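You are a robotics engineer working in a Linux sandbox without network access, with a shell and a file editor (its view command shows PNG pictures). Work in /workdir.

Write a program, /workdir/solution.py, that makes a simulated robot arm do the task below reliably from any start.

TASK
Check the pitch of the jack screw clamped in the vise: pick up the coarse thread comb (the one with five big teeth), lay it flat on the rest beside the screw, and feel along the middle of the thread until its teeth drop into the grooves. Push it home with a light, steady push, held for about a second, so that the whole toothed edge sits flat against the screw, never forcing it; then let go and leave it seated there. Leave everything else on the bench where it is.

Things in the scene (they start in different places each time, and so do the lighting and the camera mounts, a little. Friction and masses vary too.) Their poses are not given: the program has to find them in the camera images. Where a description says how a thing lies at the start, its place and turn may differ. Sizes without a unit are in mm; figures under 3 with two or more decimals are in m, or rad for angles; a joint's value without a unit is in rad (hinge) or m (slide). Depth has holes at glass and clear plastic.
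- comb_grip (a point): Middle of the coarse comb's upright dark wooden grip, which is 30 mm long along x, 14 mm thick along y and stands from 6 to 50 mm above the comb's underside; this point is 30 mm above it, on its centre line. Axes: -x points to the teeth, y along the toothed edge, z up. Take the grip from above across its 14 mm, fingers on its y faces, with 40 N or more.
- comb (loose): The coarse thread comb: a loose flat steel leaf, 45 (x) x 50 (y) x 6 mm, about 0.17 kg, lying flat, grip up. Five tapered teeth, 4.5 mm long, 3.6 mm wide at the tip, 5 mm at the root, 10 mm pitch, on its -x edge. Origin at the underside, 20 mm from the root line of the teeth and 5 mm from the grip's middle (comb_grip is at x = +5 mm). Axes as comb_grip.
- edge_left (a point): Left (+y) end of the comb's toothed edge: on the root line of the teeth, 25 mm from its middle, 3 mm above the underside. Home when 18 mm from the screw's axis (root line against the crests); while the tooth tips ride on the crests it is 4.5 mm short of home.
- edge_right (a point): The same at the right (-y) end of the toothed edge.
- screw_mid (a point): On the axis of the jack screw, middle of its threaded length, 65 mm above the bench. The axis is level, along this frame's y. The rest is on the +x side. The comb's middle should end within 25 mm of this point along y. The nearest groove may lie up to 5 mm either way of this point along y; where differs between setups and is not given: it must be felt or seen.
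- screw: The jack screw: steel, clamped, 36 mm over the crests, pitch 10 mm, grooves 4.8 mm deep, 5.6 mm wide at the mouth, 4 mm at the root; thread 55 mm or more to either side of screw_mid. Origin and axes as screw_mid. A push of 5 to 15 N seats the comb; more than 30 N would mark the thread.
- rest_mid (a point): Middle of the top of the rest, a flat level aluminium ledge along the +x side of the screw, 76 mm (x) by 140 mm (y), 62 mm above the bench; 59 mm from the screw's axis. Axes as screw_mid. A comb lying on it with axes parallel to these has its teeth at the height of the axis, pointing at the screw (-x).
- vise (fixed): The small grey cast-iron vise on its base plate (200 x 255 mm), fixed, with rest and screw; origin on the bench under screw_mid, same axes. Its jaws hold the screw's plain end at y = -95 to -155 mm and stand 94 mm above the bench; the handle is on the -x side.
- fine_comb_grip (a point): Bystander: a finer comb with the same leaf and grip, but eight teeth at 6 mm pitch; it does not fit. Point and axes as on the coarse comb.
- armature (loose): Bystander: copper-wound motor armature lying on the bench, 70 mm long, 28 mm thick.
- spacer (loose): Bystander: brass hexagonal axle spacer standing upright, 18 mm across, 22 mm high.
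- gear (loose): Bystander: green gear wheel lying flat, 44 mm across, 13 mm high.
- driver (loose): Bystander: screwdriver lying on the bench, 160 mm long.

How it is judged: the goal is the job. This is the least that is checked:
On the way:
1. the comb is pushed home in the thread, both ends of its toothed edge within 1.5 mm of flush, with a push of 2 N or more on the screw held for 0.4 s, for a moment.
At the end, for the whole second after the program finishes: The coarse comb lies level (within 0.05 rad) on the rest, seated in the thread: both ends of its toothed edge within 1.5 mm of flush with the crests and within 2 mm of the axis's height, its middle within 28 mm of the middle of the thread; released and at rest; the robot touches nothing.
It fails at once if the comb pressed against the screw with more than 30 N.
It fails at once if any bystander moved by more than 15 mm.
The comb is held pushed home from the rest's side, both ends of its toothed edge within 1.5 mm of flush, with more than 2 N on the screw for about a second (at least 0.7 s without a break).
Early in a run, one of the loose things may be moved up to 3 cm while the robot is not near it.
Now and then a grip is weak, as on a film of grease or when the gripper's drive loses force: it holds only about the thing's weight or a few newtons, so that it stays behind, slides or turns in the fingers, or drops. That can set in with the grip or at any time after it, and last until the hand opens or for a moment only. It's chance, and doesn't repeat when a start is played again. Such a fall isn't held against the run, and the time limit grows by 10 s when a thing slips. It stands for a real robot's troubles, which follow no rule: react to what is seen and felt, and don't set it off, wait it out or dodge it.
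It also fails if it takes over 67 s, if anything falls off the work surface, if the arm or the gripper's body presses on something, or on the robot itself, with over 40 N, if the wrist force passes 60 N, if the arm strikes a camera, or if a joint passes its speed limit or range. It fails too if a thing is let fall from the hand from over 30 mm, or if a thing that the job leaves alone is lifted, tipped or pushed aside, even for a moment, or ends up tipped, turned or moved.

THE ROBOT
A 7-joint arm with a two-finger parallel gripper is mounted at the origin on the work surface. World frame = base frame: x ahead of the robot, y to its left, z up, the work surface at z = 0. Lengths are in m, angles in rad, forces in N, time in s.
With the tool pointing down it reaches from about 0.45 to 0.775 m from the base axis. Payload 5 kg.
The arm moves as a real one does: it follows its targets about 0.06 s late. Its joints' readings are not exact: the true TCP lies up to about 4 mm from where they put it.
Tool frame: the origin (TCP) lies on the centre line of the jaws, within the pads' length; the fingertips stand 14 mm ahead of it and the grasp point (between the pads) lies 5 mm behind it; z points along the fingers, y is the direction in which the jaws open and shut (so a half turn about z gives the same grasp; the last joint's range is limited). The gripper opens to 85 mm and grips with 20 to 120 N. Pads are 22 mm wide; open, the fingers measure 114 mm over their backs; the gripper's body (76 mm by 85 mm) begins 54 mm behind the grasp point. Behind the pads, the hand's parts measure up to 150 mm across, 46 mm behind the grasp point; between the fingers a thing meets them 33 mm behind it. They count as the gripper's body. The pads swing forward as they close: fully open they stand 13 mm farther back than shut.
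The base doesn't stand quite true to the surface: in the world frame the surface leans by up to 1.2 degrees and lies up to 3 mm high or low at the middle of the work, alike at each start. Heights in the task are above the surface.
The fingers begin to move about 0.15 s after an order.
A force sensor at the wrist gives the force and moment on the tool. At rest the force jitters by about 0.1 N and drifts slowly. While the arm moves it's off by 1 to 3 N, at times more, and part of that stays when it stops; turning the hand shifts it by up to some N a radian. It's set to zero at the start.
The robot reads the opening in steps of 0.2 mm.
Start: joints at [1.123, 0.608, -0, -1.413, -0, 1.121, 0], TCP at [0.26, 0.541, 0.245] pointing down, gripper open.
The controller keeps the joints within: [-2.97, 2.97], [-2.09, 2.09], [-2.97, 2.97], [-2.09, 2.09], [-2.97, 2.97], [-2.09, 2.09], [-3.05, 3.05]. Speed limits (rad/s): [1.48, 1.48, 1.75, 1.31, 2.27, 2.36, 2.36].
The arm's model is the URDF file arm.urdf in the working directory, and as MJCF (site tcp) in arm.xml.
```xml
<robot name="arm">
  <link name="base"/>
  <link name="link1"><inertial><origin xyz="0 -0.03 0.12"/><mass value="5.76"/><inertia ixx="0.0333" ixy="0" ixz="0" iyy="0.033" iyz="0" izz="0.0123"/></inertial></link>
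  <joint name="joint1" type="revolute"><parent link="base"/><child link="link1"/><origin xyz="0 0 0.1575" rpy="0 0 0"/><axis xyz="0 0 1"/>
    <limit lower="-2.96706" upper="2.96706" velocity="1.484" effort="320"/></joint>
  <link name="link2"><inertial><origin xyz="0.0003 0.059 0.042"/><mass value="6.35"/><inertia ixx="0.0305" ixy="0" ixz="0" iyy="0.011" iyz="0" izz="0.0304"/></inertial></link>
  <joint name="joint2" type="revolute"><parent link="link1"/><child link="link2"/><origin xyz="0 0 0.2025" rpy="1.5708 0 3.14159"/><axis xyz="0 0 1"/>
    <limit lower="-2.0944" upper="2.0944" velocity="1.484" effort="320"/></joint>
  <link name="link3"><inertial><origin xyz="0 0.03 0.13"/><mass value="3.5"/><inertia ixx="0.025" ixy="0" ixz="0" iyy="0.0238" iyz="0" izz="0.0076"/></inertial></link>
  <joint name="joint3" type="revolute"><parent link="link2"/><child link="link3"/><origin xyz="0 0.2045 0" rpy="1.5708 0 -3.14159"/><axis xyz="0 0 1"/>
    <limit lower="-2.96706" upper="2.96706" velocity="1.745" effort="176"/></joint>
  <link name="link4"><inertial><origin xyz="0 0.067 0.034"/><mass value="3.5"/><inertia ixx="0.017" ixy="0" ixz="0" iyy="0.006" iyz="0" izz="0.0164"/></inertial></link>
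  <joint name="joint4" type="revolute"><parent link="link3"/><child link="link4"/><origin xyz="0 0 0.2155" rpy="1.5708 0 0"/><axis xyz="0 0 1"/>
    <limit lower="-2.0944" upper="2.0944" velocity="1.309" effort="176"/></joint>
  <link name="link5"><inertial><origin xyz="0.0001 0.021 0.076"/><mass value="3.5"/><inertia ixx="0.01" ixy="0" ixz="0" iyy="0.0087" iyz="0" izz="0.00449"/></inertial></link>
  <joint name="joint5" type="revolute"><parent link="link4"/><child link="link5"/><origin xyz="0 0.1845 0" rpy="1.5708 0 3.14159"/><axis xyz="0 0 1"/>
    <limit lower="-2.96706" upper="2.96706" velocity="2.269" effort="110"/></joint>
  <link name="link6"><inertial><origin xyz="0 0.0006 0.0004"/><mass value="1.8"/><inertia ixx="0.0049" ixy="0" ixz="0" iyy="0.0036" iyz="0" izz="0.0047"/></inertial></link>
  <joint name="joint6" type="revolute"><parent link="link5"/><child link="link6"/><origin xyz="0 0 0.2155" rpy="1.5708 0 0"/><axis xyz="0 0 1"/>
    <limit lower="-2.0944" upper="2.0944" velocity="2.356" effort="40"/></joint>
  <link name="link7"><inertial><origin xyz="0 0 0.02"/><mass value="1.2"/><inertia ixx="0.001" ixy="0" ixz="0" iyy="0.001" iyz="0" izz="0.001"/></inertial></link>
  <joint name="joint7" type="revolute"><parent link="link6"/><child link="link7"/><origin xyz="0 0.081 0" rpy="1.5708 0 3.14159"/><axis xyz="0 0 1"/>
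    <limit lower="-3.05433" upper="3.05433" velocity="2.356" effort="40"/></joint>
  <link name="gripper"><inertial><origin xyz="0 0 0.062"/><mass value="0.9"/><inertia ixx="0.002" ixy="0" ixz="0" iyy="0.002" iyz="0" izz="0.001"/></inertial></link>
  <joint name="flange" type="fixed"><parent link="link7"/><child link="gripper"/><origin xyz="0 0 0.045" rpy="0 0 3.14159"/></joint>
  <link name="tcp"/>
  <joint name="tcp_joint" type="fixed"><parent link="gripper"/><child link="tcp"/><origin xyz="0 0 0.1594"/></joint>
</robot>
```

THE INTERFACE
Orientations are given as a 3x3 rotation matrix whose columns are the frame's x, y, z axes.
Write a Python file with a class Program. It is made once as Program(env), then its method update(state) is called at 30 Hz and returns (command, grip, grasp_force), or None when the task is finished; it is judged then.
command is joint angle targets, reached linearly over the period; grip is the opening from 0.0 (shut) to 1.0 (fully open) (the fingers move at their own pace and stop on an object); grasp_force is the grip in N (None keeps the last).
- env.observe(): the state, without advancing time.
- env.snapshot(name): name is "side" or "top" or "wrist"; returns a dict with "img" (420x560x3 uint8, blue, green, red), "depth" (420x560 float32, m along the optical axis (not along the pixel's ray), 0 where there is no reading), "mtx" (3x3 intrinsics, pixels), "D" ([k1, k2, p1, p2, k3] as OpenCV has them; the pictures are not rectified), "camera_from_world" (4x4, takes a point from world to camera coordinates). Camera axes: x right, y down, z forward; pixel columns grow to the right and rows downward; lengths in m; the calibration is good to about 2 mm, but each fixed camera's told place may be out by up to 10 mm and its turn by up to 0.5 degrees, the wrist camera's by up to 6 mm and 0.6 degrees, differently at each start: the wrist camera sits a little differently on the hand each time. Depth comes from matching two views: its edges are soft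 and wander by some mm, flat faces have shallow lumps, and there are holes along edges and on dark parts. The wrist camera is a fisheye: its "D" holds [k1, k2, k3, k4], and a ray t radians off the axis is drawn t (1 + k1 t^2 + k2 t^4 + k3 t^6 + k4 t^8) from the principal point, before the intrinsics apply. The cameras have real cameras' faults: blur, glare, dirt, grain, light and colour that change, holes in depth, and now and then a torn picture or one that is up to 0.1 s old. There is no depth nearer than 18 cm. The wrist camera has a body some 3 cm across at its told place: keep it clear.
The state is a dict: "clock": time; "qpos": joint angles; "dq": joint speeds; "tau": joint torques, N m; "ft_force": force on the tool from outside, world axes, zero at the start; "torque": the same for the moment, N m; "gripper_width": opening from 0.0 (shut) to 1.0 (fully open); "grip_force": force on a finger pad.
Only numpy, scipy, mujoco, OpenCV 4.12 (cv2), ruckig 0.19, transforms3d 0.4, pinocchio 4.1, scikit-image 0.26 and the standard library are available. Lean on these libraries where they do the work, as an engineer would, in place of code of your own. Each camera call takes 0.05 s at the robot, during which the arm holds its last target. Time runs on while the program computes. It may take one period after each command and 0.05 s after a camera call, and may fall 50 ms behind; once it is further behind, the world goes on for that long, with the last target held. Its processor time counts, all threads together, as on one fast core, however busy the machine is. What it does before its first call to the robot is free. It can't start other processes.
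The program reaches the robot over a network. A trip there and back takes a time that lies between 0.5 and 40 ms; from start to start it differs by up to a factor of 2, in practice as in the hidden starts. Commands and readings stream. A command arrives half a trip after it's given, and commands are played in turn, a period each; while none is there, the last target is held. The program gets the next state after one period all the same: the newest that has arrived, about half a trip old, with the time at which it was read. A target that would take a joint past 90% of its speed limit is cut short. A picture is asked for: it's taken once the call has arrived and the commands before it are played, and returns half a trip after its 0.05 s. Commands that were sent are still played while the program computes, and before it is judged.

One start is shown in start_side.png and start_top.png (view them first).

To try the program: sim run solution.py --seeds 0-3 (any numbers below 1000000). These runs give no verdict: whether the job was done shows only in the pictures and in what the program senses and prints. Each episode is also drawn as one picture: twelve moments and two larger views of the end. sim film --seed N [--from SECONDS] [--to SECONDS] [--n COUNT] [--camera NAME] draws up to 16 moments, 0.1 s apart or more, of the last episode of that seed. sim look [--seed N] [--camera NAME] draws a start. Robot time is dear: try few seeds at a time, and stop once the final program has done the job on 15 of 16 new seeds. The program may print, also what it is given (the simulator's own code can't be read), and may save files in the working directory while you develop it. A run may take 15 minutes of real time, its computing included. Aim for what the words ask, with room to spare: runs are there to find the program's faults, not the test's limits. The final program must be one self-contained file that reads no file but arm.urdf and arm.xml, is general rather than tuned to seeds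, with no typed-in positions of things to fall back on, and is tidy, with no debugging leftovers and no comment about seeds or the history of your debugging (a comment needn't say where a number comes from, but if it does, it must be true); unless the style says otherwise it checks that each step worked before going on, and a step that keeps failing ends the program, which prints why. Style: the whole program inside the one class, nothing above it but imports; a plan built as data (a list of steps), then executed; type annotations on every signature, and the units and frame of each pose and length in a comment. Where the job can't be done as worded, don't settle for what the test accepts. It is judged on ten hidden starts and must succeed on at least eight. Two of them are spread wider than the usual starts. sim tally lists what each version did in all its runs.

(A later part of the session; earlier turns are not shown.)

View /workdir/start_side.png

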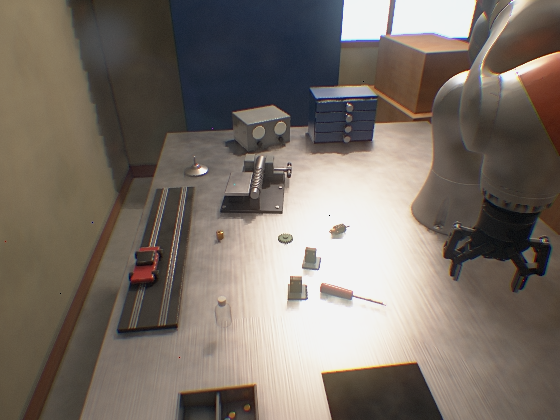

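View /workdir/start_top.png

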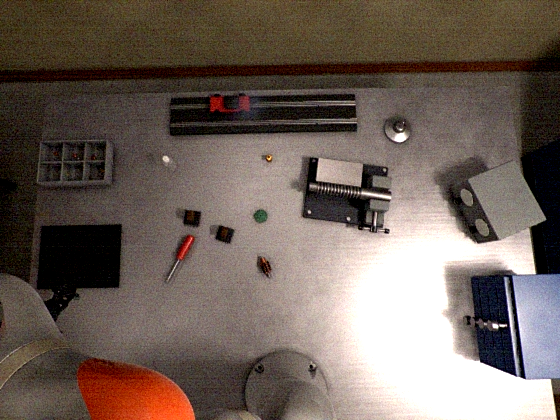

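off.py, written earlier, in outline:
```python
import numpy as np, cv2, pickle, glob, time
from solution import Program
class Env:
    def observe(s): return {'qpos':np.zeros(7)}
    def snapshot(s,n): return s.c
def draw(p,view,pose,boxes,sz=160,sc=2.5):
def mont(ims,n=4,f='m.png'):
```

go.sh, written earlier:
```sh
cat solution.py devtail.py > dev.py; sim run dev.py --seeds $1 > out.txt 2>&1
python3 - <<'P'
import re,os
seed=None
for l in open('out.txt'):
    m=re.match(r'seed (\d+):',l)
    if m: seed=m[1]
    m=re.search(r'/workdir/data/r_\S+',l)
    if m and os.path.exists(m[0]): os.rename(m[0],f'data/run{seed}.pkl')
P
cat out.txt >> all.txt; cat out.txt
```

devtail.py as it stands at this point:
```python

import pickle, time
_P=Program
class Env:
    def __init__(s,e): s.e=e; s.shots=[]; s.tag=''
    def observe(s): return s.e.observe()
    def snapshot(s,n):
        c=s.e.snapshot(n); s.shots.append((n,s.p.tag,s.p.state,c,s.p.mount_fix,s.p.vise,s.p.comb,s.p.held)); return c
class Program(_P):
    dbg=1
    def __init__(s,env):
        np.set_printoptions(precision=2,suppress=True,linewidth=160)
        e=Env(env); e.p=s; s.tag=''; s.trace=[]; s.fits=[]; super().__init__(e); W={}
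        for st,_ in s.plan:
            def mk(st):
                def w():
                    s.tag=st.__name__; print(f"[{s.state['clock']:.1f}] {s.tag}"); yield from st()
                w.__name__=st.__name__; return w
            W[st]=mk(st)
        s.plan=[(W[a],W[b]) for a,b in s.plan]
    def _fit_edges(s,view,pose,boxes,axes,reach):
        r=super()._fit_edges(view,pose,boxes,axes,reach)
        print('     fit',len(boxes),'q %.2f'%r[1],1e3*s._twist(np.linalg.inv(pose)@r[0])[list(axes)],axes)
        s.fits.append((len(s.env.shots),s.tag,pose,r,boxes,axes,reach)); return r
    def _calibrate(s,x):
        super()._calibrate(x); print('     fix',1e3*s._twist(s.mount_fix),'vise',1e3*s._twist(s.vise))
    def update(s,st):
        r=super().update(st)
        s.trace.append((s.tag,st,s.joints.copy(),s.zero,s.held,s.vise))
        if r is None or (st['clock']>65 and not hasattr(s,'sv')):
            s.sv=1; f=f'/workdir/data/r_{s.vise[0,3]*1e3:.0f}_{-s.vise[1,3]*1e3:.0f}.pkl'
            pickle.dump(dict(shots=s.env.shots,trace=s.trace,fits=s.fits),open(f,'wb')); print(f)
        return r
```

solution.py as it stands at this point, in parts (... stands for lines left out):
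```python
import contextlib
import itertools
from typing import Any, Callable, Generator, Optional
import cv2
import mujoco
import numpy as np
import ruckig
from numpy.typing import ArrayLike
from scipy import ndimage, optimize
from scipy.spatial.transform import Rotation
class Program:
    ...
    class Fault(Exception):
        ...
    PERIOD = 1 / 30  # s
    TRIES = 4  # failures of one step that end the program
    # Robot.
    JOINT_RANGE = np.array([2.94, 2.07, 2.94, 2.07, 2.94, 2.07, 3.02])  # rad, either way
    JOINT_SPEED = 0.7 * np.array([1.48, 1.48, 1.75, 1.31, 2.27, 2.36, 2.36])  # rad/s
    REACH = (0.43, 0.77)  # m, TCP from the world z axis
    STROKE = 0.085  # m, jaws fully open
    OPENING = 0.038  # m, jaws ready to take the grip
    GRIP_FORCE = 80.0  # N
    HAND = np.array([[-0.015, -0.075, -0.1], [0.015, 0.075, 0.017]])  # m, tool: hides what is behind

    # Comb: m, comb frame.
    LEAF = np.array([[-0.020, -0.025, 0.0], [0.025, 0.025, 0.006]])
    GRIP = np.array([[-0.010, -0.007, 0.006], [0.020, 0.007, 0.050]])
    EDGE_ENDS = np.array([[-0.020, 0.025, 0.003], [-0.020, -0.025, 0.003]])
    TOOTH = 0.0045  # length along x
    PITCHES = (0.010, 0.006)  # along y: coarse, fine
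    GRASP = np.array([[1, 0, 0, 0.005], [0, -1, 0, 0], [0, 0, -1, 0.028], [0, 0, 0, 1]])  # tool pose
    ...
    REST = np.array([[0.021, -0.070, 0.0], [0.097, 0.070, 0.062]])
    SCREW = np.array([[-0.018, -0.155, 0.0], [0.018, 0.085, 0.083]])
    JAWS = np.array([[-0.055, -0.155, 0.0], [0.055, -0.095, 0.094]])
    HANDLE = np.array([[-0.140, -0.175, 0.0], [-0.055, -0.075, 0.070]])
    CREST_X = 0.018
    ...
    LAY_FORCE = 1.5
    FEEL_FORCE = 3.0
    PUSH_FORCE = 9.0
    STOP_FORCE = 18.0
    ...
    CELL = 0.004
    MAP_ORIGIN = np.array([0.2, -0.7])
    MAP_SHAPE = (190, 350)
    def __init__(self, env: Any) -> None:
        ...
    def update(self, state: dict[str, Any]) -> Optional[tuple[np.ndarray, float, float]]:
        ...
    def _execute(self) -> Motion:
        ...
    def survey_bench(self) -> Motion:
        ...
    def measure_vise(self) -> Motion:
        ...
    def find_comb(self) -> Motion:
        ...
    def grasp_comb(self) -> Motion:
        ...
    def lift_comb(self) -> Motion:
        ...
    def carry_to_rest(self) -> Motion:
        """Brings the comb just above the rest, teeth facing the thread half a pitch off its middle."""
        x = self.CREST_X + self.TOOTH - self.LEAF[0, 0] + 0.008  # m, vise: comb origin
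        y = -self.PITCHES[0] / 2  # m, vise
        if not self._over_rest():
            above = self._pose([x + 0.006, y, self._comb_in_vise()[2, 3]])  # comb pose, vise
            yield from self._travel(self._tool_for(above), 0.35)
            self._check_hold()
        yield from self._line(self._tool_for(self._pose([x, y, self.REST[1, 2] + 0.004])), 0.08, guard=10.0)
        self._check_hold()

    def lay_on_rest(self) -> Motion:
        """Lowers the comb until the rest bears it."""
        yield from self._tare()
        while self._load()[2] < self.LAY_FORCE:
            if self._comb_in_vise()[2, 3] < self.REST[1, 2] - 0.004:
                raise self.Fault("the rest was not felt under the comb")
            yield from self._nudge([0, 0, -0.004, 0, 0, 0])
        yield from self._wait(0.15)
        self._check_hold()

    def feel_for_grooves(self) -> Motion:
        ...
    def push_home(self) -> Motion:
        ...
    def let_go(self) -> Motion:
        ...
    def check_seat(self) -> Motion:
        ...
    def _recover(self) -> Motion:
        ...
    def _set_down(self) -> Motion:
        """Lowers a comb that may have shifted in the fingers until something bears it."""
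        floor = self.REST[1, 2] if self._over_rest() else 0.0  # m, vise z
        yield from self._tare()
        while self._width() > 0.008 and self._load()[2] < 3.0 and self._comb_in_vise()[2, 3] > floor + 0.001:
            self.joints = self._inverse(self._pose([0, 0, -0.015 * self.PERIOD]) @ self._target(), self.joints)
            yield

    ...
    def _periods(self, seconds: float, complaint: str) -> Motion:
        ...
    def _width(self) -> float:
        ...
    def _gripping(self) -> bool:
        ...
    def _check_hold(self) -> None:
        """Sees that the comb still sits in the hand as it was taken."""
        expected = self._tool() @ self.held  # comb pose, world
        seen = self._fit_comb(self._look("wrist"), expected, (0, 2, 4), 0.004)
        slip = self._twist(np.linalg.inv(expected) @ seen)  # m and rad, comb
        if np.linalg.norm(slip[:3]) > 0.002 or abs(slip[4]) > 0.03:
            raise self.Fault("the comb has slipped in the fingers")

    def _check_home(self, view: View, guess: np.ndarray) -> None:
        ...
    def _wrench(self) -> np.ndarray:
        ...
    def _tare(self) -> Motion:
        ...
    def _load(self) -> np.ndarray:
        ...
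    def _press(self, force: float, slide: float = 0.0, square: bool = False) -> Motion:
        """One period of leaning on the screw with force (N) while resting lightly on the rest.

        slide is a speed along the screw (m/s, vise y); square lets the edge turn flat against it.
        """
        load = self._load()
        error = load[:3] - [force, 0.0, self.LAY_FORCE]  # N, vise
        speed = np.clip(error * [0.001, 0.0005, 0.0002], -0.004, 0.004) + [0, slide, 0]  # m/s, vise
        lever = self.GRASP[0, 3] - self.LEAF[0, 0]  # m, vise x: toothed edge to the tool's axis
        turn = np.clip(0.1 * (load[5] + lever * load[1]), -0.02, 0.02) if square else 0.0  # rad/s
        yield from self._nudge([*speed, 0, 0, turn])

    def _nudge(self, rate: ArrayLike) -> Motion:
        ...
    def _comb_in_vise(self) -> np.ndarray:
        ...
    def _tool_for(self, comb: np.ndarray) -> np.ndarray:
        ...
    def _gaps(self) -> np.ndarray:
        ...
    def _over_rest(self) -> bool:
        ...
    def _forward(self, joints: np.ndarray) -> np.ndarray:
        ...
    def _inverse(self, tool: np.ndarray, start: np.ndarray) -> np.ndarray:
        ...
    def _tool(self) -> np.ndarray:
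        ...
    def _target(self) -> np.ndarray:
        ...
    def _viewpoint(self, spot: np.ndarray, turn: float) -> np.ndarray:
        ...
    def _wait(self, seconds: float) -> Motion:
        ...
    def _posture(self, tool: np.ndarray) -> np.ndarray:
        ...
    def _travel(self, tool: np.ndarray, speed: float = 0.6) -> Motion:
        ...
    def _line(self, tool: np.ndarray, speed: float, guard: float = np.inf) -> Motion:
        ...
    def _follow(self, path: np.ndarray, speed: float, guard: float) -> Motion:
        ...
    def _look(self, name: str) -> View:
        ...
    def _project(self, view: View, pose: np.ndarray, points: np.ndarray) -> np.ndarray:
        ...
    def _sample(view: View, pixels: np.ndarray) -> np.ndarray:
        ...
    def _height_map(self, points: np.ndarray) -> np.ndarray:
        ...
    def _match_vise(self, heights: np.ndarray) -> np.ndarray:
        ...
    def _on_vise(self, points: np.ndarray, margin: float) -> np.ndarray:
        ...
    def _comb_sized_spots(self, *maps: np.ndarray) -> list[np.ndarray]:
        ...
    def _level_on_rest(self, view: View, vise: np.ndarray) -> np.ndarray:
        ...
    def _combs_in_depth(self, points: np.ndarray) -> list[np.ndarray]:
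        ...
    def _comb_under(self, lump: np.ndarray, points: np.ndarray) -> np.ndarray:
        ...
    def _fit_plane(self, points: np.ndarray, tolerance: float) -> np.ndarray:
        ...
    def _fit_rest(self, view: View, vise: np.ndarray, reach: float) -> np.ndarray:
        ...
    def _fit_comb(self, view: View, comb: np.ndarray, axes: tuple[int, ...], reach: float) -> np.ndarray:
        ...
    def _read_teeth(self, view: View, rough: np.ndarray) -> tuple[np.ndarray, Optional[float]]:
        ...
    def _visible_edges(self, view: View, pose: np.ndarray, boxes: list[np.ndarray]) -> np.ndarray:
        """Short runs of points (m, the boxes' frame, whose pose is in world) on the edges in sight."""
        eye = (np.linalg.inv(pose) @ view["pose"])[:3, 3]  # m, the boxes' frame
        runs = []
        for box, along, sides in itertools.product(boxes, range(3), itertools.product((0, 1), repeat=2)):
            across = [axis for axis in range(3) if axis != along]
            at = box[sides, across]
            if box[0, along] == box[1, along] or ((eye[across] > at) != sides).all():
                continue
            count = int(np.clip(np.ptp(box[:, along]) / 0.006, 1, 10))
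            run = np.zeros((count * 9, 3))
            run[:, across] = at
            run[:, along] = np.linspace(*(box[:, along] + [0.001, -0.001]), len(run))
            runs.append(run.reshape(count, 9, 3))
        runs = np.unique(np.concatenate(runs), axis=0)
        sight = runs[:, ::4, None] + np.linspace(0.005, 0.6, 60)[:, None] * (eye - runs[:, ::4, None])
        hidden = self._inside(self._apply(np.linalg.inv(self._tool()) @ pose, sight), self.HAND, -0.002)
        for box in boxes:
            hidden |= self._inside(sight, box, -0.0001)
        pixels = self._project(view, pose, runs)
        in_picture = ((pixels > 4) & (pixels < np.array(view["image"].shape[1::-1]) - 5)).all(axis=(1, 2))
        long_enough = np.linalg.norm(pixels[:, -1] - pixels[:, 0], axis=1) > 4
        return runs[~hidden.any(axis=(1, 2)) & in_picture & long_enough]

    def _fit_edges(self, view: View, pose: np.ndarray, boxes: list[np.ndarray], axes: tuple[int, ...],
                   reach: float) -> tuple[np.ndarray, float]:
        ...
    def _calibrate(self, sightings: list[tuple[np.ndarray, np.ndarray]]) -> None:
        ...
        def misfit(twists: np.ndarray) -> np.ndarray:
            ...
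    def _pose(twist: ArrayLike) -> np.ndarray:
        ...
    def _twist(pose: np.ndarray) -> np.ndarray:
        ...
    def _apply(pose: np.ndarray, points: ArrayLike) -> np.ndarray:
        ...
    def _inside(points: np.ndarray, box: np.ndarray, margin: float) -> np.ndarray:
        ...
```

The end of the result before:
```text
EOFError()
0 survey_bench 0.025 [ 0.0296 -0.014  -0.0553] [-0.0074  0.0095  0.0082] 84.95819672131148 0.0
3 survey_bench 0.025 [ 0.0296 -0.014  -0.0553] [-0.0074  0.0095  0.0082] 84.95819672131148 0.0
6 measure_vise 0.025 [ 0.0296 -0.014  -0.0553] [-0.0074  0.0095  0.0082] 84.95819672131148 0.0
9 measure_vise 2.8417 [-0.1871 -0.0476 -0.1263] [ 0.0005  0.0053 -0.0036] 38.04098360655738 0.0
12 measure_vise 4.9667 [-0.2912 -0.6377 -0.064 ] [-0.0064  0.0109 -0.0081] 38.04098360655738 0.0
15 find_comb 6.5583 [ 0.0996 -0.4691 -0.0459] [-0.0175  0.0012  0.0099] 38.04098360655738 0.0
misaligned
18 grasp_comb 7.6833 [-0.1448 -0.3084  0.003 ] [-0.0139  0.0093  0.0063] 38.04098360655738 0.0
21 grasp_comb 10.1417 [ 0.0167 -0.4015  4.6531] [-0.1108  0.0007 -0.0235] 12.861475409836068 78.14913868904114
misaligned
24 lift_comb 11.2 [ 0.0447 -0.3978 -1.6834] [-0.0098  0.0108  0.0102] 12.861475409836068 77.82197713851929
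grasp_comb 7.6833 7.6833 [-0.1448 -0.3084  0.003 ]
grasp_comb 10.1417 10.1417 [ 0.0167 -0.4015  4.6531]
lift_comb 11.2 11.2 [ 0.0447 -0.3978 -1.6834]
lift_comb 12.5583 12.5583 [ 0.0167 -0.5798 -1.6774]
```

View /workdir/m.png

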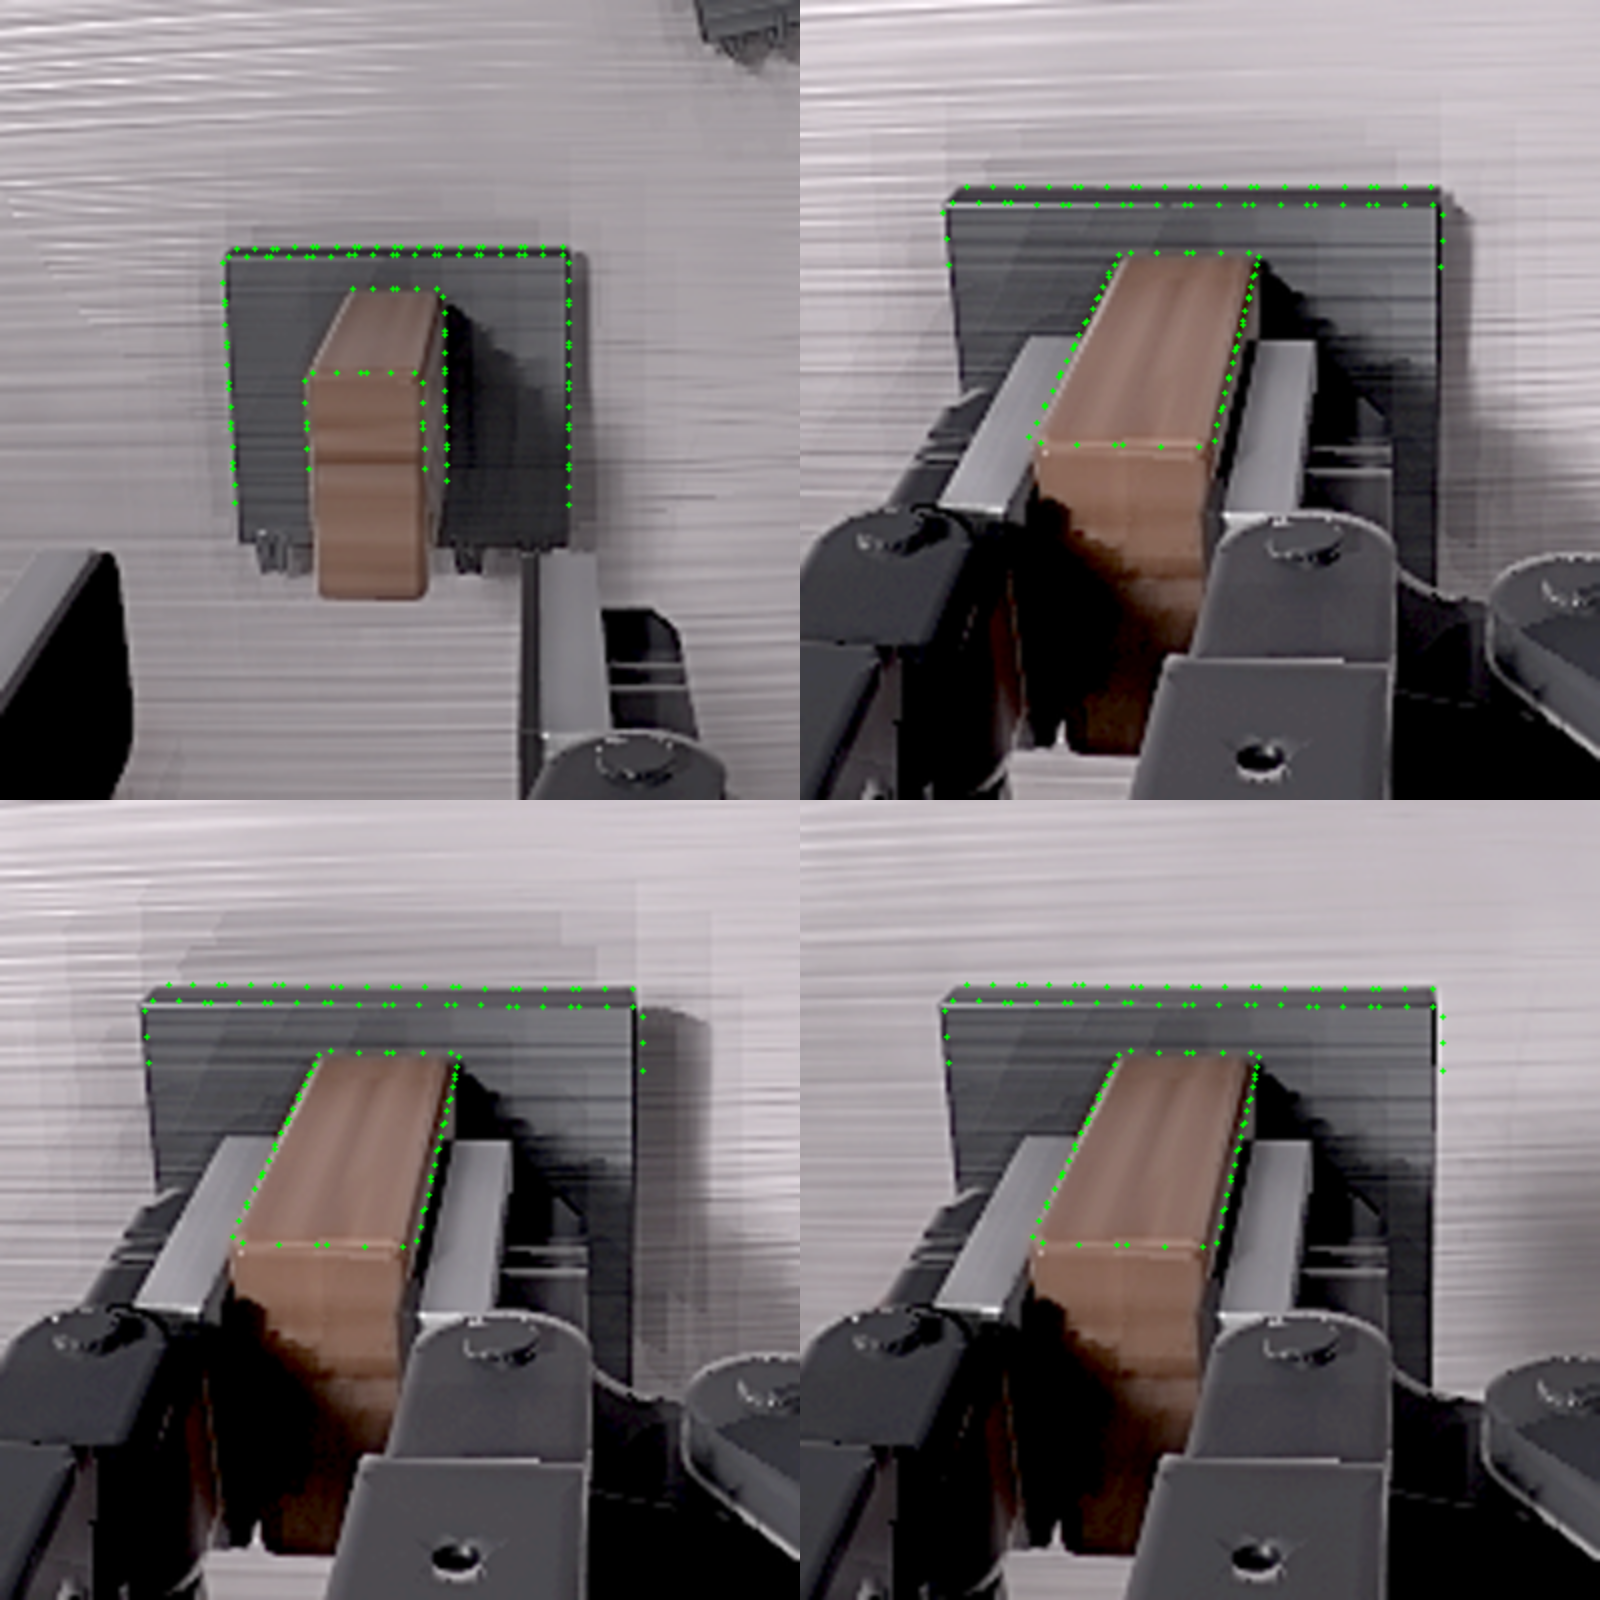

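```bash
cd /workdir; python3 - <<'E'
s=open('solution.py').read()
def rep(a,b):
    global s
    assert s.count(a)==1,a
    s=s.replace(a,b)
rep('''    HAND = np.array([[-0.015, -0.075, -0.1], [0.015, 0.075, 0.017]])  # m, tool: hides what is behind
''','''    FINGERS = np.array([[-0.012, -0.018, -0.1], [0.012, 0.018, 0.015]])  # m, tool: when shut
    KNUCKLES = np.array([[-0.019, -0.075, -0.1], [0.019, 0.075, -0.021]])  # m, tool
''')
rep('''        hidden = self._inside(self._apply(np.linalg.inv(self._tool()) @ pose, sight), self.HAND, -0.002)
''','''        at_hand = self._apply(np.linalg.inv(self._tool()) @ pose, sight)  # m, tool
        spread = np.array([0, self._width() / 2, 0])  # m, tool
        hidden = self._inside(at_hand, self.FINGERS + [-spread, spread], 0.0)
        hidden |= self._inside(at_hand, self.KNUCKLES, 0.0)
''')
rep('''expected, (0, 2, 4), 0.004)
        slip = self._twist(np.linalg.inv(expected) @ seen)  # m and rad, comb
        if np.linalg.norm(slip[:3]) > 0.002 or abs(slip[4]) > 0.03:''','''expected, (0, 1, 5), 0.004)
        if abs((np.linalg.inv(expected) @ seen)[0, 3]) > 0.001:  # sinking and tilting also show as x''')
rep('''        while self._load()[2] < self.LAY_FORCE:
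            if self._comb_in_vise()[2, 3] < self.REST[1, 2] - 0.004:
                raise self.Fault("the rest was not felt under the comb")
            yield from self._nudge([0, 0, -0.004, 0, 0, 0])
''','''        while self._load()[2] < self.LAY_FORCE / 2:
            height = self._comb_in_vise()[2, 3] - self.REST[1, 2]  # m, vise z
            if height < -0.004:
                raise self.Fault("the rest was not felt under the comb")
            yield from self._nudge([0, 0, -np.clip(2 * height, 0.0015, 0.004), 0, 0, 0])
        self.joints = np.array(self.state["qpos"])
''')
rep('''np.clip(error * [0.001, 0.0005, 0.0002], -0.004, 0.004) + [0, slide, 0]  # m/s, vise
''','''np.clip(error * [0.0004, 0.0003, 0.00015], -0.003, 0.003) + [0, slide, 0]  # m/s, vise
        if load[0] < self.FEEL_FORCE / 2 < force:
            speed[0] = -0.003
''')
rep("- self.LEAF[0, 0] + 0.008","- self.LEAF[0, 0] + 0.004")
rep("[x + 0.006, y,","[x + 0.01, y,")
rep("self._pose([0, 0, -0.015 * self.PERIOD])","self._pose([0, 0, -0.006 * self.PERIOD])")
open('solution.py','w').write(s)
d=open('devtail.py').read()
d=d.replace("pickle.dump(dict(shots=s.env.shots,","pickle.dump(dict(shots=[(*x[:3],{**x[3],'img':cv2.imencode('.png',x[3]['img'])[1],'depth':cv2.imencode('.png',np.clip(x[3]['depth']*2e4,0,65535).astype(np.uint16))[1]},*x[4:]) for x in s.env.shots[-85:]],skip=max(0,len(s.env.shots)-85),")
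d=d.replace("    dbg=1\n","    dbg=1\n    TRIES=1\n")
open('devtail.py','w').write(d)
E
cat > tr.py <<'E'
from off import *
import sys
L=pickle.load(open(f'data/run{sys.argv[1]}.pkl','rb')); p=Program(Env()); t0,t1,k=float(sys.argv[2]),float(sys.argv[3]),int(sys.argv[4])
np.set_printoptions(precision=2,suppress=True,linewidth=200,formatter={'float':'{:6.2f}'.format})
for tag,st,q,p.zero,p.held,p.vise in L['trace'][::k]:
    p.state=st; p.joints=q
    if not t0<=st['clock']<=t1: continue
    h=p.held if p.held is not None else np.linalg.inv(p.GRASP)
    f=lambda T:1e3*(p._twist(np.linalg.inv(p.vise)@T@h)-[.038,0,.062,0,0,0])
    print(tag[:5],'%.2f'%st['clock'],f(p._target())[:3],f(p._tool())[[0,1,2,5]],p._load(),'%.1f %.0f'%(p._width()*1e3,st['grip_force']))
E
bash go.sh 3; python3 tr.py 3 15 40 3
```

```text
seed 3: ran (30.91 s, 0.78 s of it while the program computed)
  peaks (forces smoothed over 0.04 s; joint_speed as a share of its limit): {'wrist_N': 8.97, 'joint_speed': 0.7}
  printed:
    [0.0] survey_bench
    [0.0] measure_vise
         fit 1 q 0.95 [ -3.38   7.18 -45.97] (0, 1, 5)
         fit 1 q 0.96 [0.   0.83 2.98] (0, 1, 5)
         fix [-1.    0.13  0.04  2.65  4.08  1.16] vise [ 564.27 -164.76    4.8     0.12    0.5    42.74]
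    [4.9] find_comb
         ends 335 4 [0.01 0.03]
         fit 2 q 0.77 [  0.5  -0.5 -15. ] (0, 1, 5)
         teeth [ 0.19 -0.12]
    [6.5] grasp_comb
         fit 2 q 0.70 [-0.21 -0.21 -0.  ] (0, 1, 5)
         fit 2 q 0.66 [-0.   -0.22 -0.  ] (0, 1, 5)
    [10.1] lift_comb
         fit 2 q 0.63 [0.   0.72 0.  ] (0, 1, 5)
         fit 2 q 0.61 [ 0. -0. -0.] (0, 1, 5)
    [12.5] carry_to_rest
         fit 2 q 0.64 [-0.17  0.17 -0.  ] (0, 1, 5)
         fit 2 q 0.63 [-0.11  0.11  1.67] (0, 1, 5)
    [16.1] lay_on_rest
         fit 2 q 0.63 [-0.11  0.11  1.67] (0, 1, 5)
    [18.0] feel_for_grooves
    [22.9] push_home
         fit 2 q 0.68 [0.   0.17 0.  ] (0, 1, 5)
         fit 1 q 0.75 [-0.13  0.5  -2.68] (0, 1, 5)
         fit 2 q 0.69 [-0.08  0.17 -2.5 ] (0, 1, 5)
    Edge ends [-0.3 -0.3] mm from flush, 2.9 mm along the thread.
    [26.4] let_go
    [27.9] check_seat
         fit 1 q 0.90 [ 0.13 -0.12 -1.34] (0, 1, 5)
         fit 2 q 0.78 [ 0.5 -0.5 -7.5] (0, 1, 5)
    Edge ends [0.4 0.1] mm from flush, 3.0 mm along the thread.
    Done: the coarse comb is seated in the thread.
    /workdir/data/r_564_165.pkl
seed 3 drawn, picture: /workdir/pics/film_9_3.png
1 run
carry 15.02 [ 18.17  -5.00  38.81] [ 18.45  -4.99  39.83   0.01] [ -0.20  -0.51  -1.73  -0.01   0.02   0.01] 12.9 78
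carry 15.12 [ 17.26  -5.00  35.53] [ 18.16  -5.00  38.74   0.01] [  0.34  -0.45  -1.16  -0.01  -0.02  -0.01] 12.9 78
carry 15.22 [ 15.71  -5.00  29.96] [ 17.29  -5.00  35.52   0.02] [ -0.05  -0.47  -1.04  -0.01  -0.01  -0.01] 12.9 78
carry 15.32 [ 13.71  -5.00  22.75] [ 15.73  -4.99  29.98   0.02] [ -0.10  -0.31  -1.42  -0.02  -0.01   0.00] 12.9 78
carry 15.42 [ 11.66  -5.00  15.38] [ 13.72  -4.99  22.81   0.01] [  0.39  -0.02  -1.71  -0.01  -0.00   0.01] 12.9 78
carry 15.52 [ 10.00  -5.00   9.39] [ 11.63  -4.98  15.43  -0.00] [  0.44  -0.43  -2.01  -0.00   0.00   0.00] 12.9 78
carry 15.62 [  8.96  -5.00   5.66] [  9.92  -4.97   9.41  -0.01] [  0.20  -0.16  -1.98   0.01   0.00  -0.01] 12.9 78
carry 15.72 [  8.55  -5.00   4.17] [  8.86  -4.97   5.62  -0.02] [  0.25  -0.65  -2.25  -0.00   0.02  -0.01] 12.9 78
carry 15.82 [  8.50  -5.00   4.00] [  8.43  -4.97   4.08  -0.02] [ -0.09  -0.39  -2.18  -0.01   0.01  -0.01] 12.9 78
carry 15.92 [  8.50  -5.00   4.00] [  8.42  -4.98   3.90  -0.01] [  0.22  -0.50  -1.77  -0.02   0.01  -0.00] 12.9 78
carry 16.02 [  8.50  -5.00   4.00] [  8.44  -4.98   3.93  -0.00] [  0.12  -0.59  -1.63  -0.01   0.00   0.01] 12.9 78
lay_o 16.32 [  8.50  -5.00   4.00] [  8.45  -4.98   3.93   0.01] [  0.17  -0.35  -1.51  -0.01   0.00   0.01] 12.9 78
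lay_o 16.42 [  8.50  -5.00   4.00] [  8.45  -4.98   3.94   0.00] [  0.07  -0.45  -1.56  -0.02   0.01  -0.01] 12.9 78
lay_o 16.52 [  8.50  -5.00   3.60] [  8.46  -4.99   3.91   0.00] [ -0.14  -0.03   0.08   0.00   0.00  -0.03] 12.9 78
lay_o 16.62 [  8.50  -5.00   3.20] [  8.45  -4.98   3.55  -0.00] [ -0.15  -0.00   0.01  -0.01  -0.00   0.00] 12.9 78
lay_o 16.72 [  8.50  -5.00   2.80] [  8.45  -4.98   3.14  -0.00] [ -0.07  -0.13  -0.02  -0.02   0.01   0.01] 12.9 78
lay_o 16.82 [  8.50  -5.00   2.40] [  8.44  -4.98   2.74   0.00] [ -0.37  -0.16  -0.04  -0.00   0.00   0.00] 12.9 78
lay_o 16.92 [  8.50  -5.00   2.00] [  8.44  -4.98   2.34   0.00] [ -0.34   0.16  -0.08   0.00   0.03   0.00] 12.9 78
lay_o 17.02 [  8.50  -5.00   1.60] [  8.44  -4.98   1.94   0.00] [ -0.18   0.12   0.10  -0.00   0.01  -0.01] 12.9 78
lay_o 17.12 [  8.50  -5.00   1.27] [  8.45  -4.98   1.55   0.00] [  0.02  -0.04  -0.18   0.00   0.01  -0.01] 12.9 78
lay_o 17.22 [  8.50  -5.00   1.01] [  8.44  -4.98   1.21   0.00] [ -0.12   0.10   0.01   0.01  -0.03  -0.00] 12.9 78
lay_o 17.32 [  8.50  -5.00   0.80] [  8.44  -4.98   0.94  -0.01] [  0.03   0.13  -0.22   0.01   0.01  -0.01] 12.9 78
lay_o 17.42 [  8.50  -5.00   0.64] [  8.44  -4.98   0.73   0.00] [ -0.07   0.06   0.01   0.01   0.00   0.02] 12.9 78
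lay_o 17.52 [  8.50  -5.00   0.49] [  8.44  -4.98   0.57   0.00] [ -0.12   0.23  -0.16   0.01  -0.01   0.00] 12.9 78
lay_o 17.62 [  8.50  -5.00   0.34] [  8.44  -4.98   0.43   0.00] [ -0.18   0.11  -0.02   0.00  -0.00  -0.00] 12.9 78
lay_o 17.72 [  8.50  -5.00   0.19] [  8.44  -4.98   0.28  -0.00] [ -0.41   0.22   0.04  -0.01  -0.01   0.01] 12.9 78
lay_o 17.82 [  8.50  -5.00   0.04] [  8.45  -4.98   0.13   0.00] [ -0.20   0.25   0.06   0.01   0.00   0.00] 12.9 78
lay_o 17.92 [  8.45  -4.99   0.03] [  8.46  -4.99   0.01   0.00] [ -0.55   0.17   2.61   0.02   0.14   0.03] 12.9 78
feel_ 18.02 [  8.35  -4.99   0.03] [  8.43  -4.99   0.03  -0.02] [ -0.41  -0.12   1.44   0.01   0.05   0.00] 12.9 78
feel_ 18.32 [  8.05  -4.99   0.03] [  8.37  -4.99   0.03  -0.01] [  0.30   0.20   1.31   0.01  -0.04  -0.02] 12.9 78
feel_ 18.42 [  7.75  -4.99   0.03] [  8.07  -4.99   0.03  -0.01] [  0.02   0.06   1.43   0.02  -0.03  -0.02] 12.9 78
feel_ 18.52 [  7.45  -4.98   0.03] [  7.77  -4.98   0.02  -0.01] [  0.21  -0.14   1.50   0.03  -0.04  -0.02] 12.9 78
feel_ 18.62 [  7.15  -4.98   0.02] [  7.47  -4.98   0.03  -0.01] [  0.32   0.18   1.44   0.04  -0.06  -0.01] 12.9 78
feel_ 18.72 [  6.85  -4.98   0.02] [  7.17  -4.98   0.02  -0.02] [  0.14   0.00   1.48   0.03  -0.06  -0.01] 12.9 78
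feel_ 18.82 [  6.55  -4.98   0.02] [  6.87  -4.98   0.02  -0.02] [  0.22  -0.04   1.20   0.03  -0.04  -0.01] 12.9 78
feel_ 18.92 [  6.25  -4.98   0.02] [  6.58  -4.98   0.02  -0.02] [  0.21   0.01   1.69   0.04  -0.03   0.00] 12.9 78
feel_ 19.02 [  5.95  -4.98   0.02] [  6.28  -4.98   0.03  -0.01] [  0.24   0.24   1.50   0.02  -0.04   0.01] 12.9 78
feel_ 19.12 [  5.65  -4.97   0.02] [  5.98  -4.98   0.03  -0.01] [  0.19   0.15   1.40   0.01  -0.04  -0.03] 12.9 78
feel_ 19.22 [  5.35  -4.98   0.01] [  5.68  -4.98   0.02  -0.02] [  0.09   0.11   1.47   0.03  -0.05  -0.00] 12.9 78
feel_ 19.32 [  5.05  -4.98   0.02] [  5.38  -4.97   0.03  -0.01] [  0.30  -0.11   1.65   0.01  -0.05  -0.01] 12.9 78
feel_ 19.42 [  4.75  -4.98   0.02] [  5.08  -4.98   0.03  -0.02] [  0.29  -0.24   1.63   0.03  -0.06  -0.02] 12.9 78
feel_ 19.52 [  4.45  -4.98   0.02] [  4.78  -4.98   0.03  -0.02] [  0.24  -0.10   1.58   0.03  -0.06  -0.01] 12.9 78
feel_ 19.62 [  4.15  -4.98   0.02] [  4.49  -4.98   0.03  -0.01] [  0.48   0.04   1.58   0.02  -0.12  -0.02] 12.9 78
feel_ 19.72 [  4.03  -4.98   0.01] [  4.32  -4.98   0.05   0.01] [  2.48   0.14   0.93   0.03  -0.51  -0.00] 12.9 78
feel_ 19.82 [  4.01  -4.98  -0.00] [  4.27  -4.98   0.07   0.02] [  2.58   0.06   0.52   0.02  -0.62   0.01] 12.9 78
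feel_ 19.92 [  4.00  -4.98  -0.01] [  4.27  -4.98   0.06   0.03] [  2.69  -0.03   0.94   0.03  -0.63  -0.01] 12.9 78
feel_ 20.02 [  3.99  -4.88  -0.02] [  4.27  -4.98   0.06   0.04] [  2.91   0.17   1.08   0.02  -0.64  -0.01] 12.9 78
feel_ 20.12 [  3.98  -4.59  -0.03] [  4.29  -4.85   0.06   0.05] [  2.81  -0.72   1.06  -0.14  -0.66   0.01] 12.9 78
feel_ 20.22 [  3.98  -4.32  -0.03] [  4.28  -4.66   0.06   0.02] [  2.88  -0.79   1.00  -0.14  -0.68   0.02] 12.9 78
feel_ 20.32 [  3.97  -4.04  -0.04] [  4.28  -4.41   0.06   0.01] [  2.82  -0.81   1.03  -0.17  -0.69   0.02] 12.9 78
feel_ 20.42 [  3.97  -3.77  -0.05] [  4.29  -4.13   0.06   0.01] [  2.96  -1.00   1.04  -0.17  -0.69   0.02] 12.9 78
feel_ 20.52 [  3.96  -3.50  -0.05] [  4.28  -3.86   0.06   0.01] [  2.80  -0.90   1.53  -0.18  -0.69   0.03] 12.9 78
feel_ 20.62 [  3.96  -3.23  -0.05] [  4.28  -3.59   0.06   0.01] [  2.98  -0.83   1.29  -0.18  -0.69   0.02] 12.9 78
feel_ 20.72 [  3.95  -2.96  -0.05] [  4.28  -3.33   0.06   0.00] [  2.69  -0.99   1.50  -0.18  -0.71   0.01] 12.9 78
feel_ 20.82 [  3.95  -2.69  -0.05] [  4.28  -3.06   0.06   0.01] [  3.04  -0.91   1.72  -0.20  -0.70   0.02] 12.9 78
feel_ 20.92 [  3.95  -2.42  -0.05] [  4.28  -2.80   0.07   0.00] [  3.09  -0.92   1.50  -0.22  -0.73   0.02] 12.9 78
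feel_ 21.02 [  3.96  -2.15  -0.05] [  4.29  -2.53   0.07  -0.00] [  2.95  -0.94   1.10  -0.24  -0.72   0.04] 12.9 78
feel_ 21.12 [  3.96  -1.89  -0.05] [  4.31  -2.27   0.07   0.01] [  3.27  -1.33   1.48  -0.26  -0.75   0.03] 12.9 78
feel_ 21.22 [  3.97  -1.62  -0.05] [  4.31  -1.99   0.07   0.01] [  3.29  -0.97   1.50  -0.19  -0.73   0.00] 12.9 78
feel_ 21.32 [  3.98  -1.35  -0.05] [  4.32  -1.72   0.07   0.01] [  3.09  -0.92   1.47  -0.19  -0.72   0.03] 12.9 78
feel_ 21.42 [  3.98  -1.08  -0.05] [  4.32  -1.45   0.07   0.01] [  3.10  -0.96   1.64  -0.18  -0.71   0.02] 12.9 78
feel_ 21.52 [  3.98  -0.80  -0.05] [  4.31  -1.16   0.06   0.01] [  3.18  -0.56   1.65  -0.14  -0.66   0.01] 12.9 78
feel_ 21.62 [  3.98  -0.53  -0.05] [  4.30  -0.88   0.07   0.01] [  2.71  -1.09   1.53  -0.16  -0.63   0.01] 12.9 78
feel_ 21.72 [  3.97  -0.26  -0.04] [  4.29  -0.62   0.07   0.01] [  2.81  -0.99   2.04  -0.18  -0.64   0.02] 12.9 78
feel_ 21.82 [  3.96   0.02  -0.04] [  4.28  -0.34   0.07   0.01] [  2.78  -0.71   1.87  -0.18  -0.66   0.02] 12.9 78
feel_ 21.92 [  3.96   0.29  -0.04] [  4.27  -0.07   0.07   0.01] [  2.86  -1.15   1.51  -0.19  -0.66   0.01] 12.9 78
feel_ 22.02 [  3.95   0.56  -0.04] [  4.26   0.20   0.07   0.01] [  2.79  -0.78   1.39  -0.17  -0.66   0.01] 12.9 78
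feel_ 22.12 [  3.94   0.83  -0.04] [  4.26   0.47   0.07   0.01] [  2.93  -1.07   1.60  -0.17  -0.66   0.03] 12.9 78
feel_ 22.22 [  3.94   1.10  -0.04] [  4.26   0.74   0.07   0.01] [  2.66  -1.03   1.46  -0.18  -0.68   0.02] 12.9 78
feel_ 22.32 [  3.93   1.38  -0.04] [  4.25   1.00   0.08   0.00] [  2.97  -0.98   1.66  -0.18  -0.68   0.03] 12.9 78
feel_ 22.42 [  3.92   1.65  -0.03] [  4.25   1.29   0.07   0.01] [  2.75  -0.95   1.71  -0.17  -0.66   0.02] 12.9 78
feel_ 22.52 [  3.91   1.92  -0.03] [  4.23   1.57   0.07   0.02] [  2.89  -0.90   1.55  -0.16  -0.64   0.01] 12.9 78
feel_ 22.62 [  3.90   2.20  -0.03] [  4.20   1.85   0.07   0.01] [  2.65  -0.72   1.70  -0.15  -0.58   0.01] 12.9 78
feel_ 22.72 [  3.60   2.50  -0.01] [  3.96   2.20   0.03   0.00] [  0.44  -0.39   2.69  -0.05  -0.04  -0.01] 12.9 78
feel_ 22.82 [  3.30   2.79   0.01] [  3.67   2.47   0.04  -0.02] [  0.15  -0.43   2.14  -0.02  -0.03  -0.01] 12.9 78
feel_ 22.92 [  3.00   3.08   0.02] [  3.35   2.76   0.04  -0.03] [  0.17  -0.21   2.18  -0.03  -0.05  -0.01] 12.9 78
push_ 23.02 [  2.70   3.07   0.02] [  3.04   3.03   0.04  -0.04] [  0.52  -0.24   1.67   0.00  -0.04  -0.02] 12.9 78
push_ 23.12 [  2.40   3.07   0.02] [  2.73   3.04   0.04  -0.23] [  0.52   0.06   1.41   0.00  -0.05  -0.03] 12.9 78
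push_ 23.22 [  2.10   3.06   0.03] [  2.44   3.05   0.04  -0.33] [  0.45  -0.06   1.68   0.01  -0.04  -0.00] 12.9 78
push_ 23.32 [  1.80   3.06   0.03] [  2.14   3.06   0.04  -0.37] [  0.56  -0.01   1.76   0.04  -0.06  -0.01] 12.9 78
push_ 23.42 [  1.50   3.06   0.03] [  1.84   3.06   0.04  -0.50] [  0.38  -0.10   1.56   0.04  -0.05   0.00] 12.9 78
push_ 23.52 [  1.20   3.06   0.03] [  1.54   3.06   0.05  -0.60] [  0.47  -0.08   1.44   0.02  -0.05   0.00] 12.9 78
push_ 23.62 [  0.90   3.06   0.03] [  1.24   3.06   0.05  -0.58] [  0.36   0.06   1.48   0.03  -0.04  -0.00] 12.9 78
push_ 23.72 [  0.60   3.06   0.03] [  0.94   3.06   0.05  -0.62] [  0.21   0.13   1.48   0.04  -0.06  -0.01] 12.9 78
push_ 23.82 [  0.30   3.06   0.03] [  0.64   3.06   0.05  -0.74] [  0.36   0.29   1.62   0.01  -0.04  -0.02] 12.9 78
push_ 23.92 [  0.00   3.07   0.03] [  0.34   3.06   0.04  -0.80] [  0.30   0.22   1.65   0.02  -0.05  -0.00] 12.9 78
push_ 24.02 [ -0.30   3.07   0.04] [  0.04   3.07   0.05  -0.86] [  0.99   0.16   1.59   0.04  -0.17  -0.00] 12.9 78
push_ 24.12 [ -0.57   3.08   0.03] [ -0.09   3.07   0.08  -0.81] [  2.86   0.17   0.45   0.02  -0.66   0.00] 12.9 78
push_ 24.22 [ -0.77   3.09   0.01] [ -0.18   3.08   0.11  -0.66] [  4.34  -0.01   0.04   0.03  -1.06   0.00] 12.9 78
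push_ 24.32 [ -0.91   3.09  -0.01] [ -0.24   3.08   0.13  -0.55] [  5.90   0.03   0.10   0.01  -1.36  -0.01] 12.9 78
push_ 24.42 [ -1.02   3.10  -0.04] [ -0.28   3.09   0.14  -0.56] [  6.61   0.15  -0.09   0.02  -1.54  -0.00] 12.9 78
push_ 24.52 [ -1.09   3.10  -0.06] [ -0.31   3.09   0.15  -0.49] [  7.34   0.19   0.31   0.00  -1.68  -0.00] 12.9 78
push_ 24.62 [ -1.15   3.11  -0.07] [ -0.33   3.09   0.15  -0.39] [  7.74   0.24   0.49   0.02  -1.80   0.01] 12.9 78
push_ 24.72 [ -1.19   3.12  -0.09] [ -0.34   3.09   0.15  -0.24] [  8.17   0.24   0.42   0.02  -1.87  -0.00] 12.9 78
push_ 24.82 [ -1.23   3.12  -0.10] [ -0.35   3.10   0.15  -0.09] [  8.15   0.10   0.80   0.00  -1.91  -0.01] 12.9 78
push_ 24.92 [ -1.26   3.13  -0.11] [ -0.36   3.10   0.15  -0.03] [  8.42   0.12   0.77   0.02  -1.98   0.00] 12.9 78
push_ 25.02 [ -1.28   3.13  -0.13] [ -0.37   3.10   0.15  -0.01] [  8.37   0.30   0.86   0.02  -2.01  -0.00] 12.9 78
push_ 25.12 [ -1.29   3.13  -0.13] [ -0.37   3.10   0.15   0.01] [  8.60   0.08   0.86   0.01  -2.03  -0.01] 12.9 78
push_ 25.22 [ -1.30   3.13  -0.14] [ -0.37   3.11   0.15  -0.10] [  9.05  -0.03   1.00   0.01  -2.06  -0.01] 12.9 78
push_ 25.32 [ -1.30   3.14  -0.15] [ -0.38   3.11   0.15  -0.18] [  8.79   0.07   1.15   0.01  -2.02  -0.01] 12.9 78
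push_ 25.42 [ -1.31   3.14  -0.15] [ -0.38   3.10   0.14  -0.17] [  8.88  -0.01   1.20   0.00  -2.05  -0.00] 12.9 78
push_ 25.90 [ -1.12   3.14  -0.15] [ -0.38   3.11   0.14  -0.15] [  8.76   0.03   1.41  -0.00  -2.04   0.01] 12.9 78
push_ 26.00 [ -0.87   3.15  -0.15] [ -0.31   3.16   0.12  -0.13] [  6.89   0.52   1.92   0.10  -1.59  -0.00] 12.9 78
push_ 26.10 [ -0.70   3.17  -0.14] [ -0.22   3.18   0.08  -0.16] [  5.49   0.76   2.41   0.15  -1.23  -0.01] 12.9 78
push_ 26.20 [ -0.57   3.19  -0.12] [ -0.17   3.18   0.07  -0.20] [  4.15   0.43   3.03   0.10  -0.95   0.01] 12.9 78
push_ 26.30 [ -0.48   3.20  -0.10] [ -0.14   3.19   0.06  -0.22] [  3.45   0.40   2.69   0.07  -0.79  -0.00] 12.9 78
let_g 26.40 [ -0.31   3.49   0.07] [  0.04   3.48   0.23  -0.24] [  2.94   0.26   2.82   0.05  -0.66   0.03] 12.9 78
let_g 26.50 [ -0.31   3.49   0.07] [  0.04   3.47   0.22  -0.25] [  2.99   0.24   2.83   0.04  -0.66  -0.00] 12.9 78
let_g 26.60 [ -0.31   3.49   0.07] [ -0.24   3.50   0.11  -0.29] [ -0.34   0.17   1.64   0.01   0.02  -0.00] 21.2 0
let_g 26.70 [ -0.31   3.49   0.09] [ -0.31   3.49   0.08  -0.32] [ -0.38   0.31   1.63   0.01   0.00  -0.01] 36.0 0
let_g 26.80 [ -0.31   3.49   1.26] [ -0.32   3.50   0.12  -0.31] [  0.02   0.11   1.36   0.01   0.00  -0.01] 38.0 0
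let_g 26.90 [ -0.31   3.49   6.14] [ -0.38   3.51   1.29  -0.32] [ -0.32   0.10   0.56  -0.01  -0.01   0.02] 38.0 0
let_g 27.00 [ -0.31   3.49  15.51] [ -0.44   3.53   6.06  -0.32] [  0.17  -0.29   0.44   0.00  -0.00   0.01] 38.0 0
let_g 27.10 [ -0.32   3.49  28.89] [ -0.44   3.54  15.36  -0.32] [  0.13   0.14  -0.05   0.01  -0.00   0.00] 38.0 0
let_g 27.20 [ -0.32   3.48  43.82] [ -0.40   3.51  28.64  -0.32] [ -0.89  -0.06   0.40  -0.00  -0.01   0.01] 38.0 0
let_g 27.30 [ -0.32   3.48  58.50] [ -0.32   3.48  43.61  -0.32] [ -0.72   0.73   0.99   0.02   0.00   0.00] 38.0 0
let_g 27.40 [ -0.32   3.48  70.59] [ -0.28   3.47  58.28  -0.32] [  0.17   0.44   1.65   0.01   0.00  -0.00] 38.0 0
let_g 27.50 [ -0.32   3.48  78.31] [ -0.21   3.44  70.45  -0.32] [ -0.04   0.11   1.54  -0.01   0.00   0.01] 38.0 0
let_g 27.60 [ -0.33   3.48  81.61] [ -0.19   3.43  78.26  -0.32] [  0.30  -0.17   1.80   0.01   0.01   0.01] 38.0 0
let_g 27.70 [ -0.33   3.48  82.06] [ -0.21   3.44  81.65  -0.31] [ -0.08  -0.40   2.01   0.00   0.01   0.01] 38.0 0
let_g 27.80 [ -0.33   3.48  82.06] [ -0.28   3.46  82.13  -0.31] [ -0.17   0.08   1.52  -0.00   0.00  -0.01] 38.0 0
let_g 27.90 [ -0.33   3.48  82.06] [ -0.32   3.48  82.08  -0.32] [ -0.17  -0.03   1.09   0.01  -0.00   0.01] 38.0 0
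check 28.00 [ -0.99   4.05  82.81] [ -0.33   3.49  82.07  -0.36] [  0.06  -0.18   1.21  -0.02   0.00  -0.01] 38.0 0
check 28.10 [ -5.62   8.00  87.34] [ -1.18   4.13  82.82  -5.90] [  0.60  -0.74   0.44  -0.01  -0.02   0.00] 38.0 0
check 28.20 [-15.98  16.52  93.94] [ -5.80   8.01  87.16 -37.74] [  1.15  -1.31   0.31  -0.04  -0.05   0.02] 38.0 0
check 28.30 [-29.18  26.83  97.49] [-15.85  16.35  93.68 -104.66] [ -0.30  -0.30   1.91  -0.02  -0.03   0.02] 38.0 0
check 28.40 [-40.90  35.53  98.11] [-28.85  26.62  97.44 -186.92] [  0.14   0.01   2.41  -0.00   0.02   0.01] 38.0 0
check 28.50 [-46.95  39.87  98.01] [-40.55  35.36  98.19 -257.45] [ -0.89   1.19   1.27   0.05   0.07   0.00] 38.0 0
check 28.60 [-48.04  40.64  97.98] [-46.80  39.84  98.11 -294.10] [ -1.06   0.51   1.19   0.04   0.05  -0.02] 38.0 0
check 28.70 [-48.05  40.64  97.98] [-48.03  40.69  98.06 -302.01] [ -0.46   0.25   1.36   0.00   0.01  -0.01] 38.0 0
check 28.80 [-48.05  40.64  97.98] [-48.05  40.66  98.00 -302.42] [ -0.21  -0.12   1.61   0.01  -0.00  -0.00] 38.0 0
```

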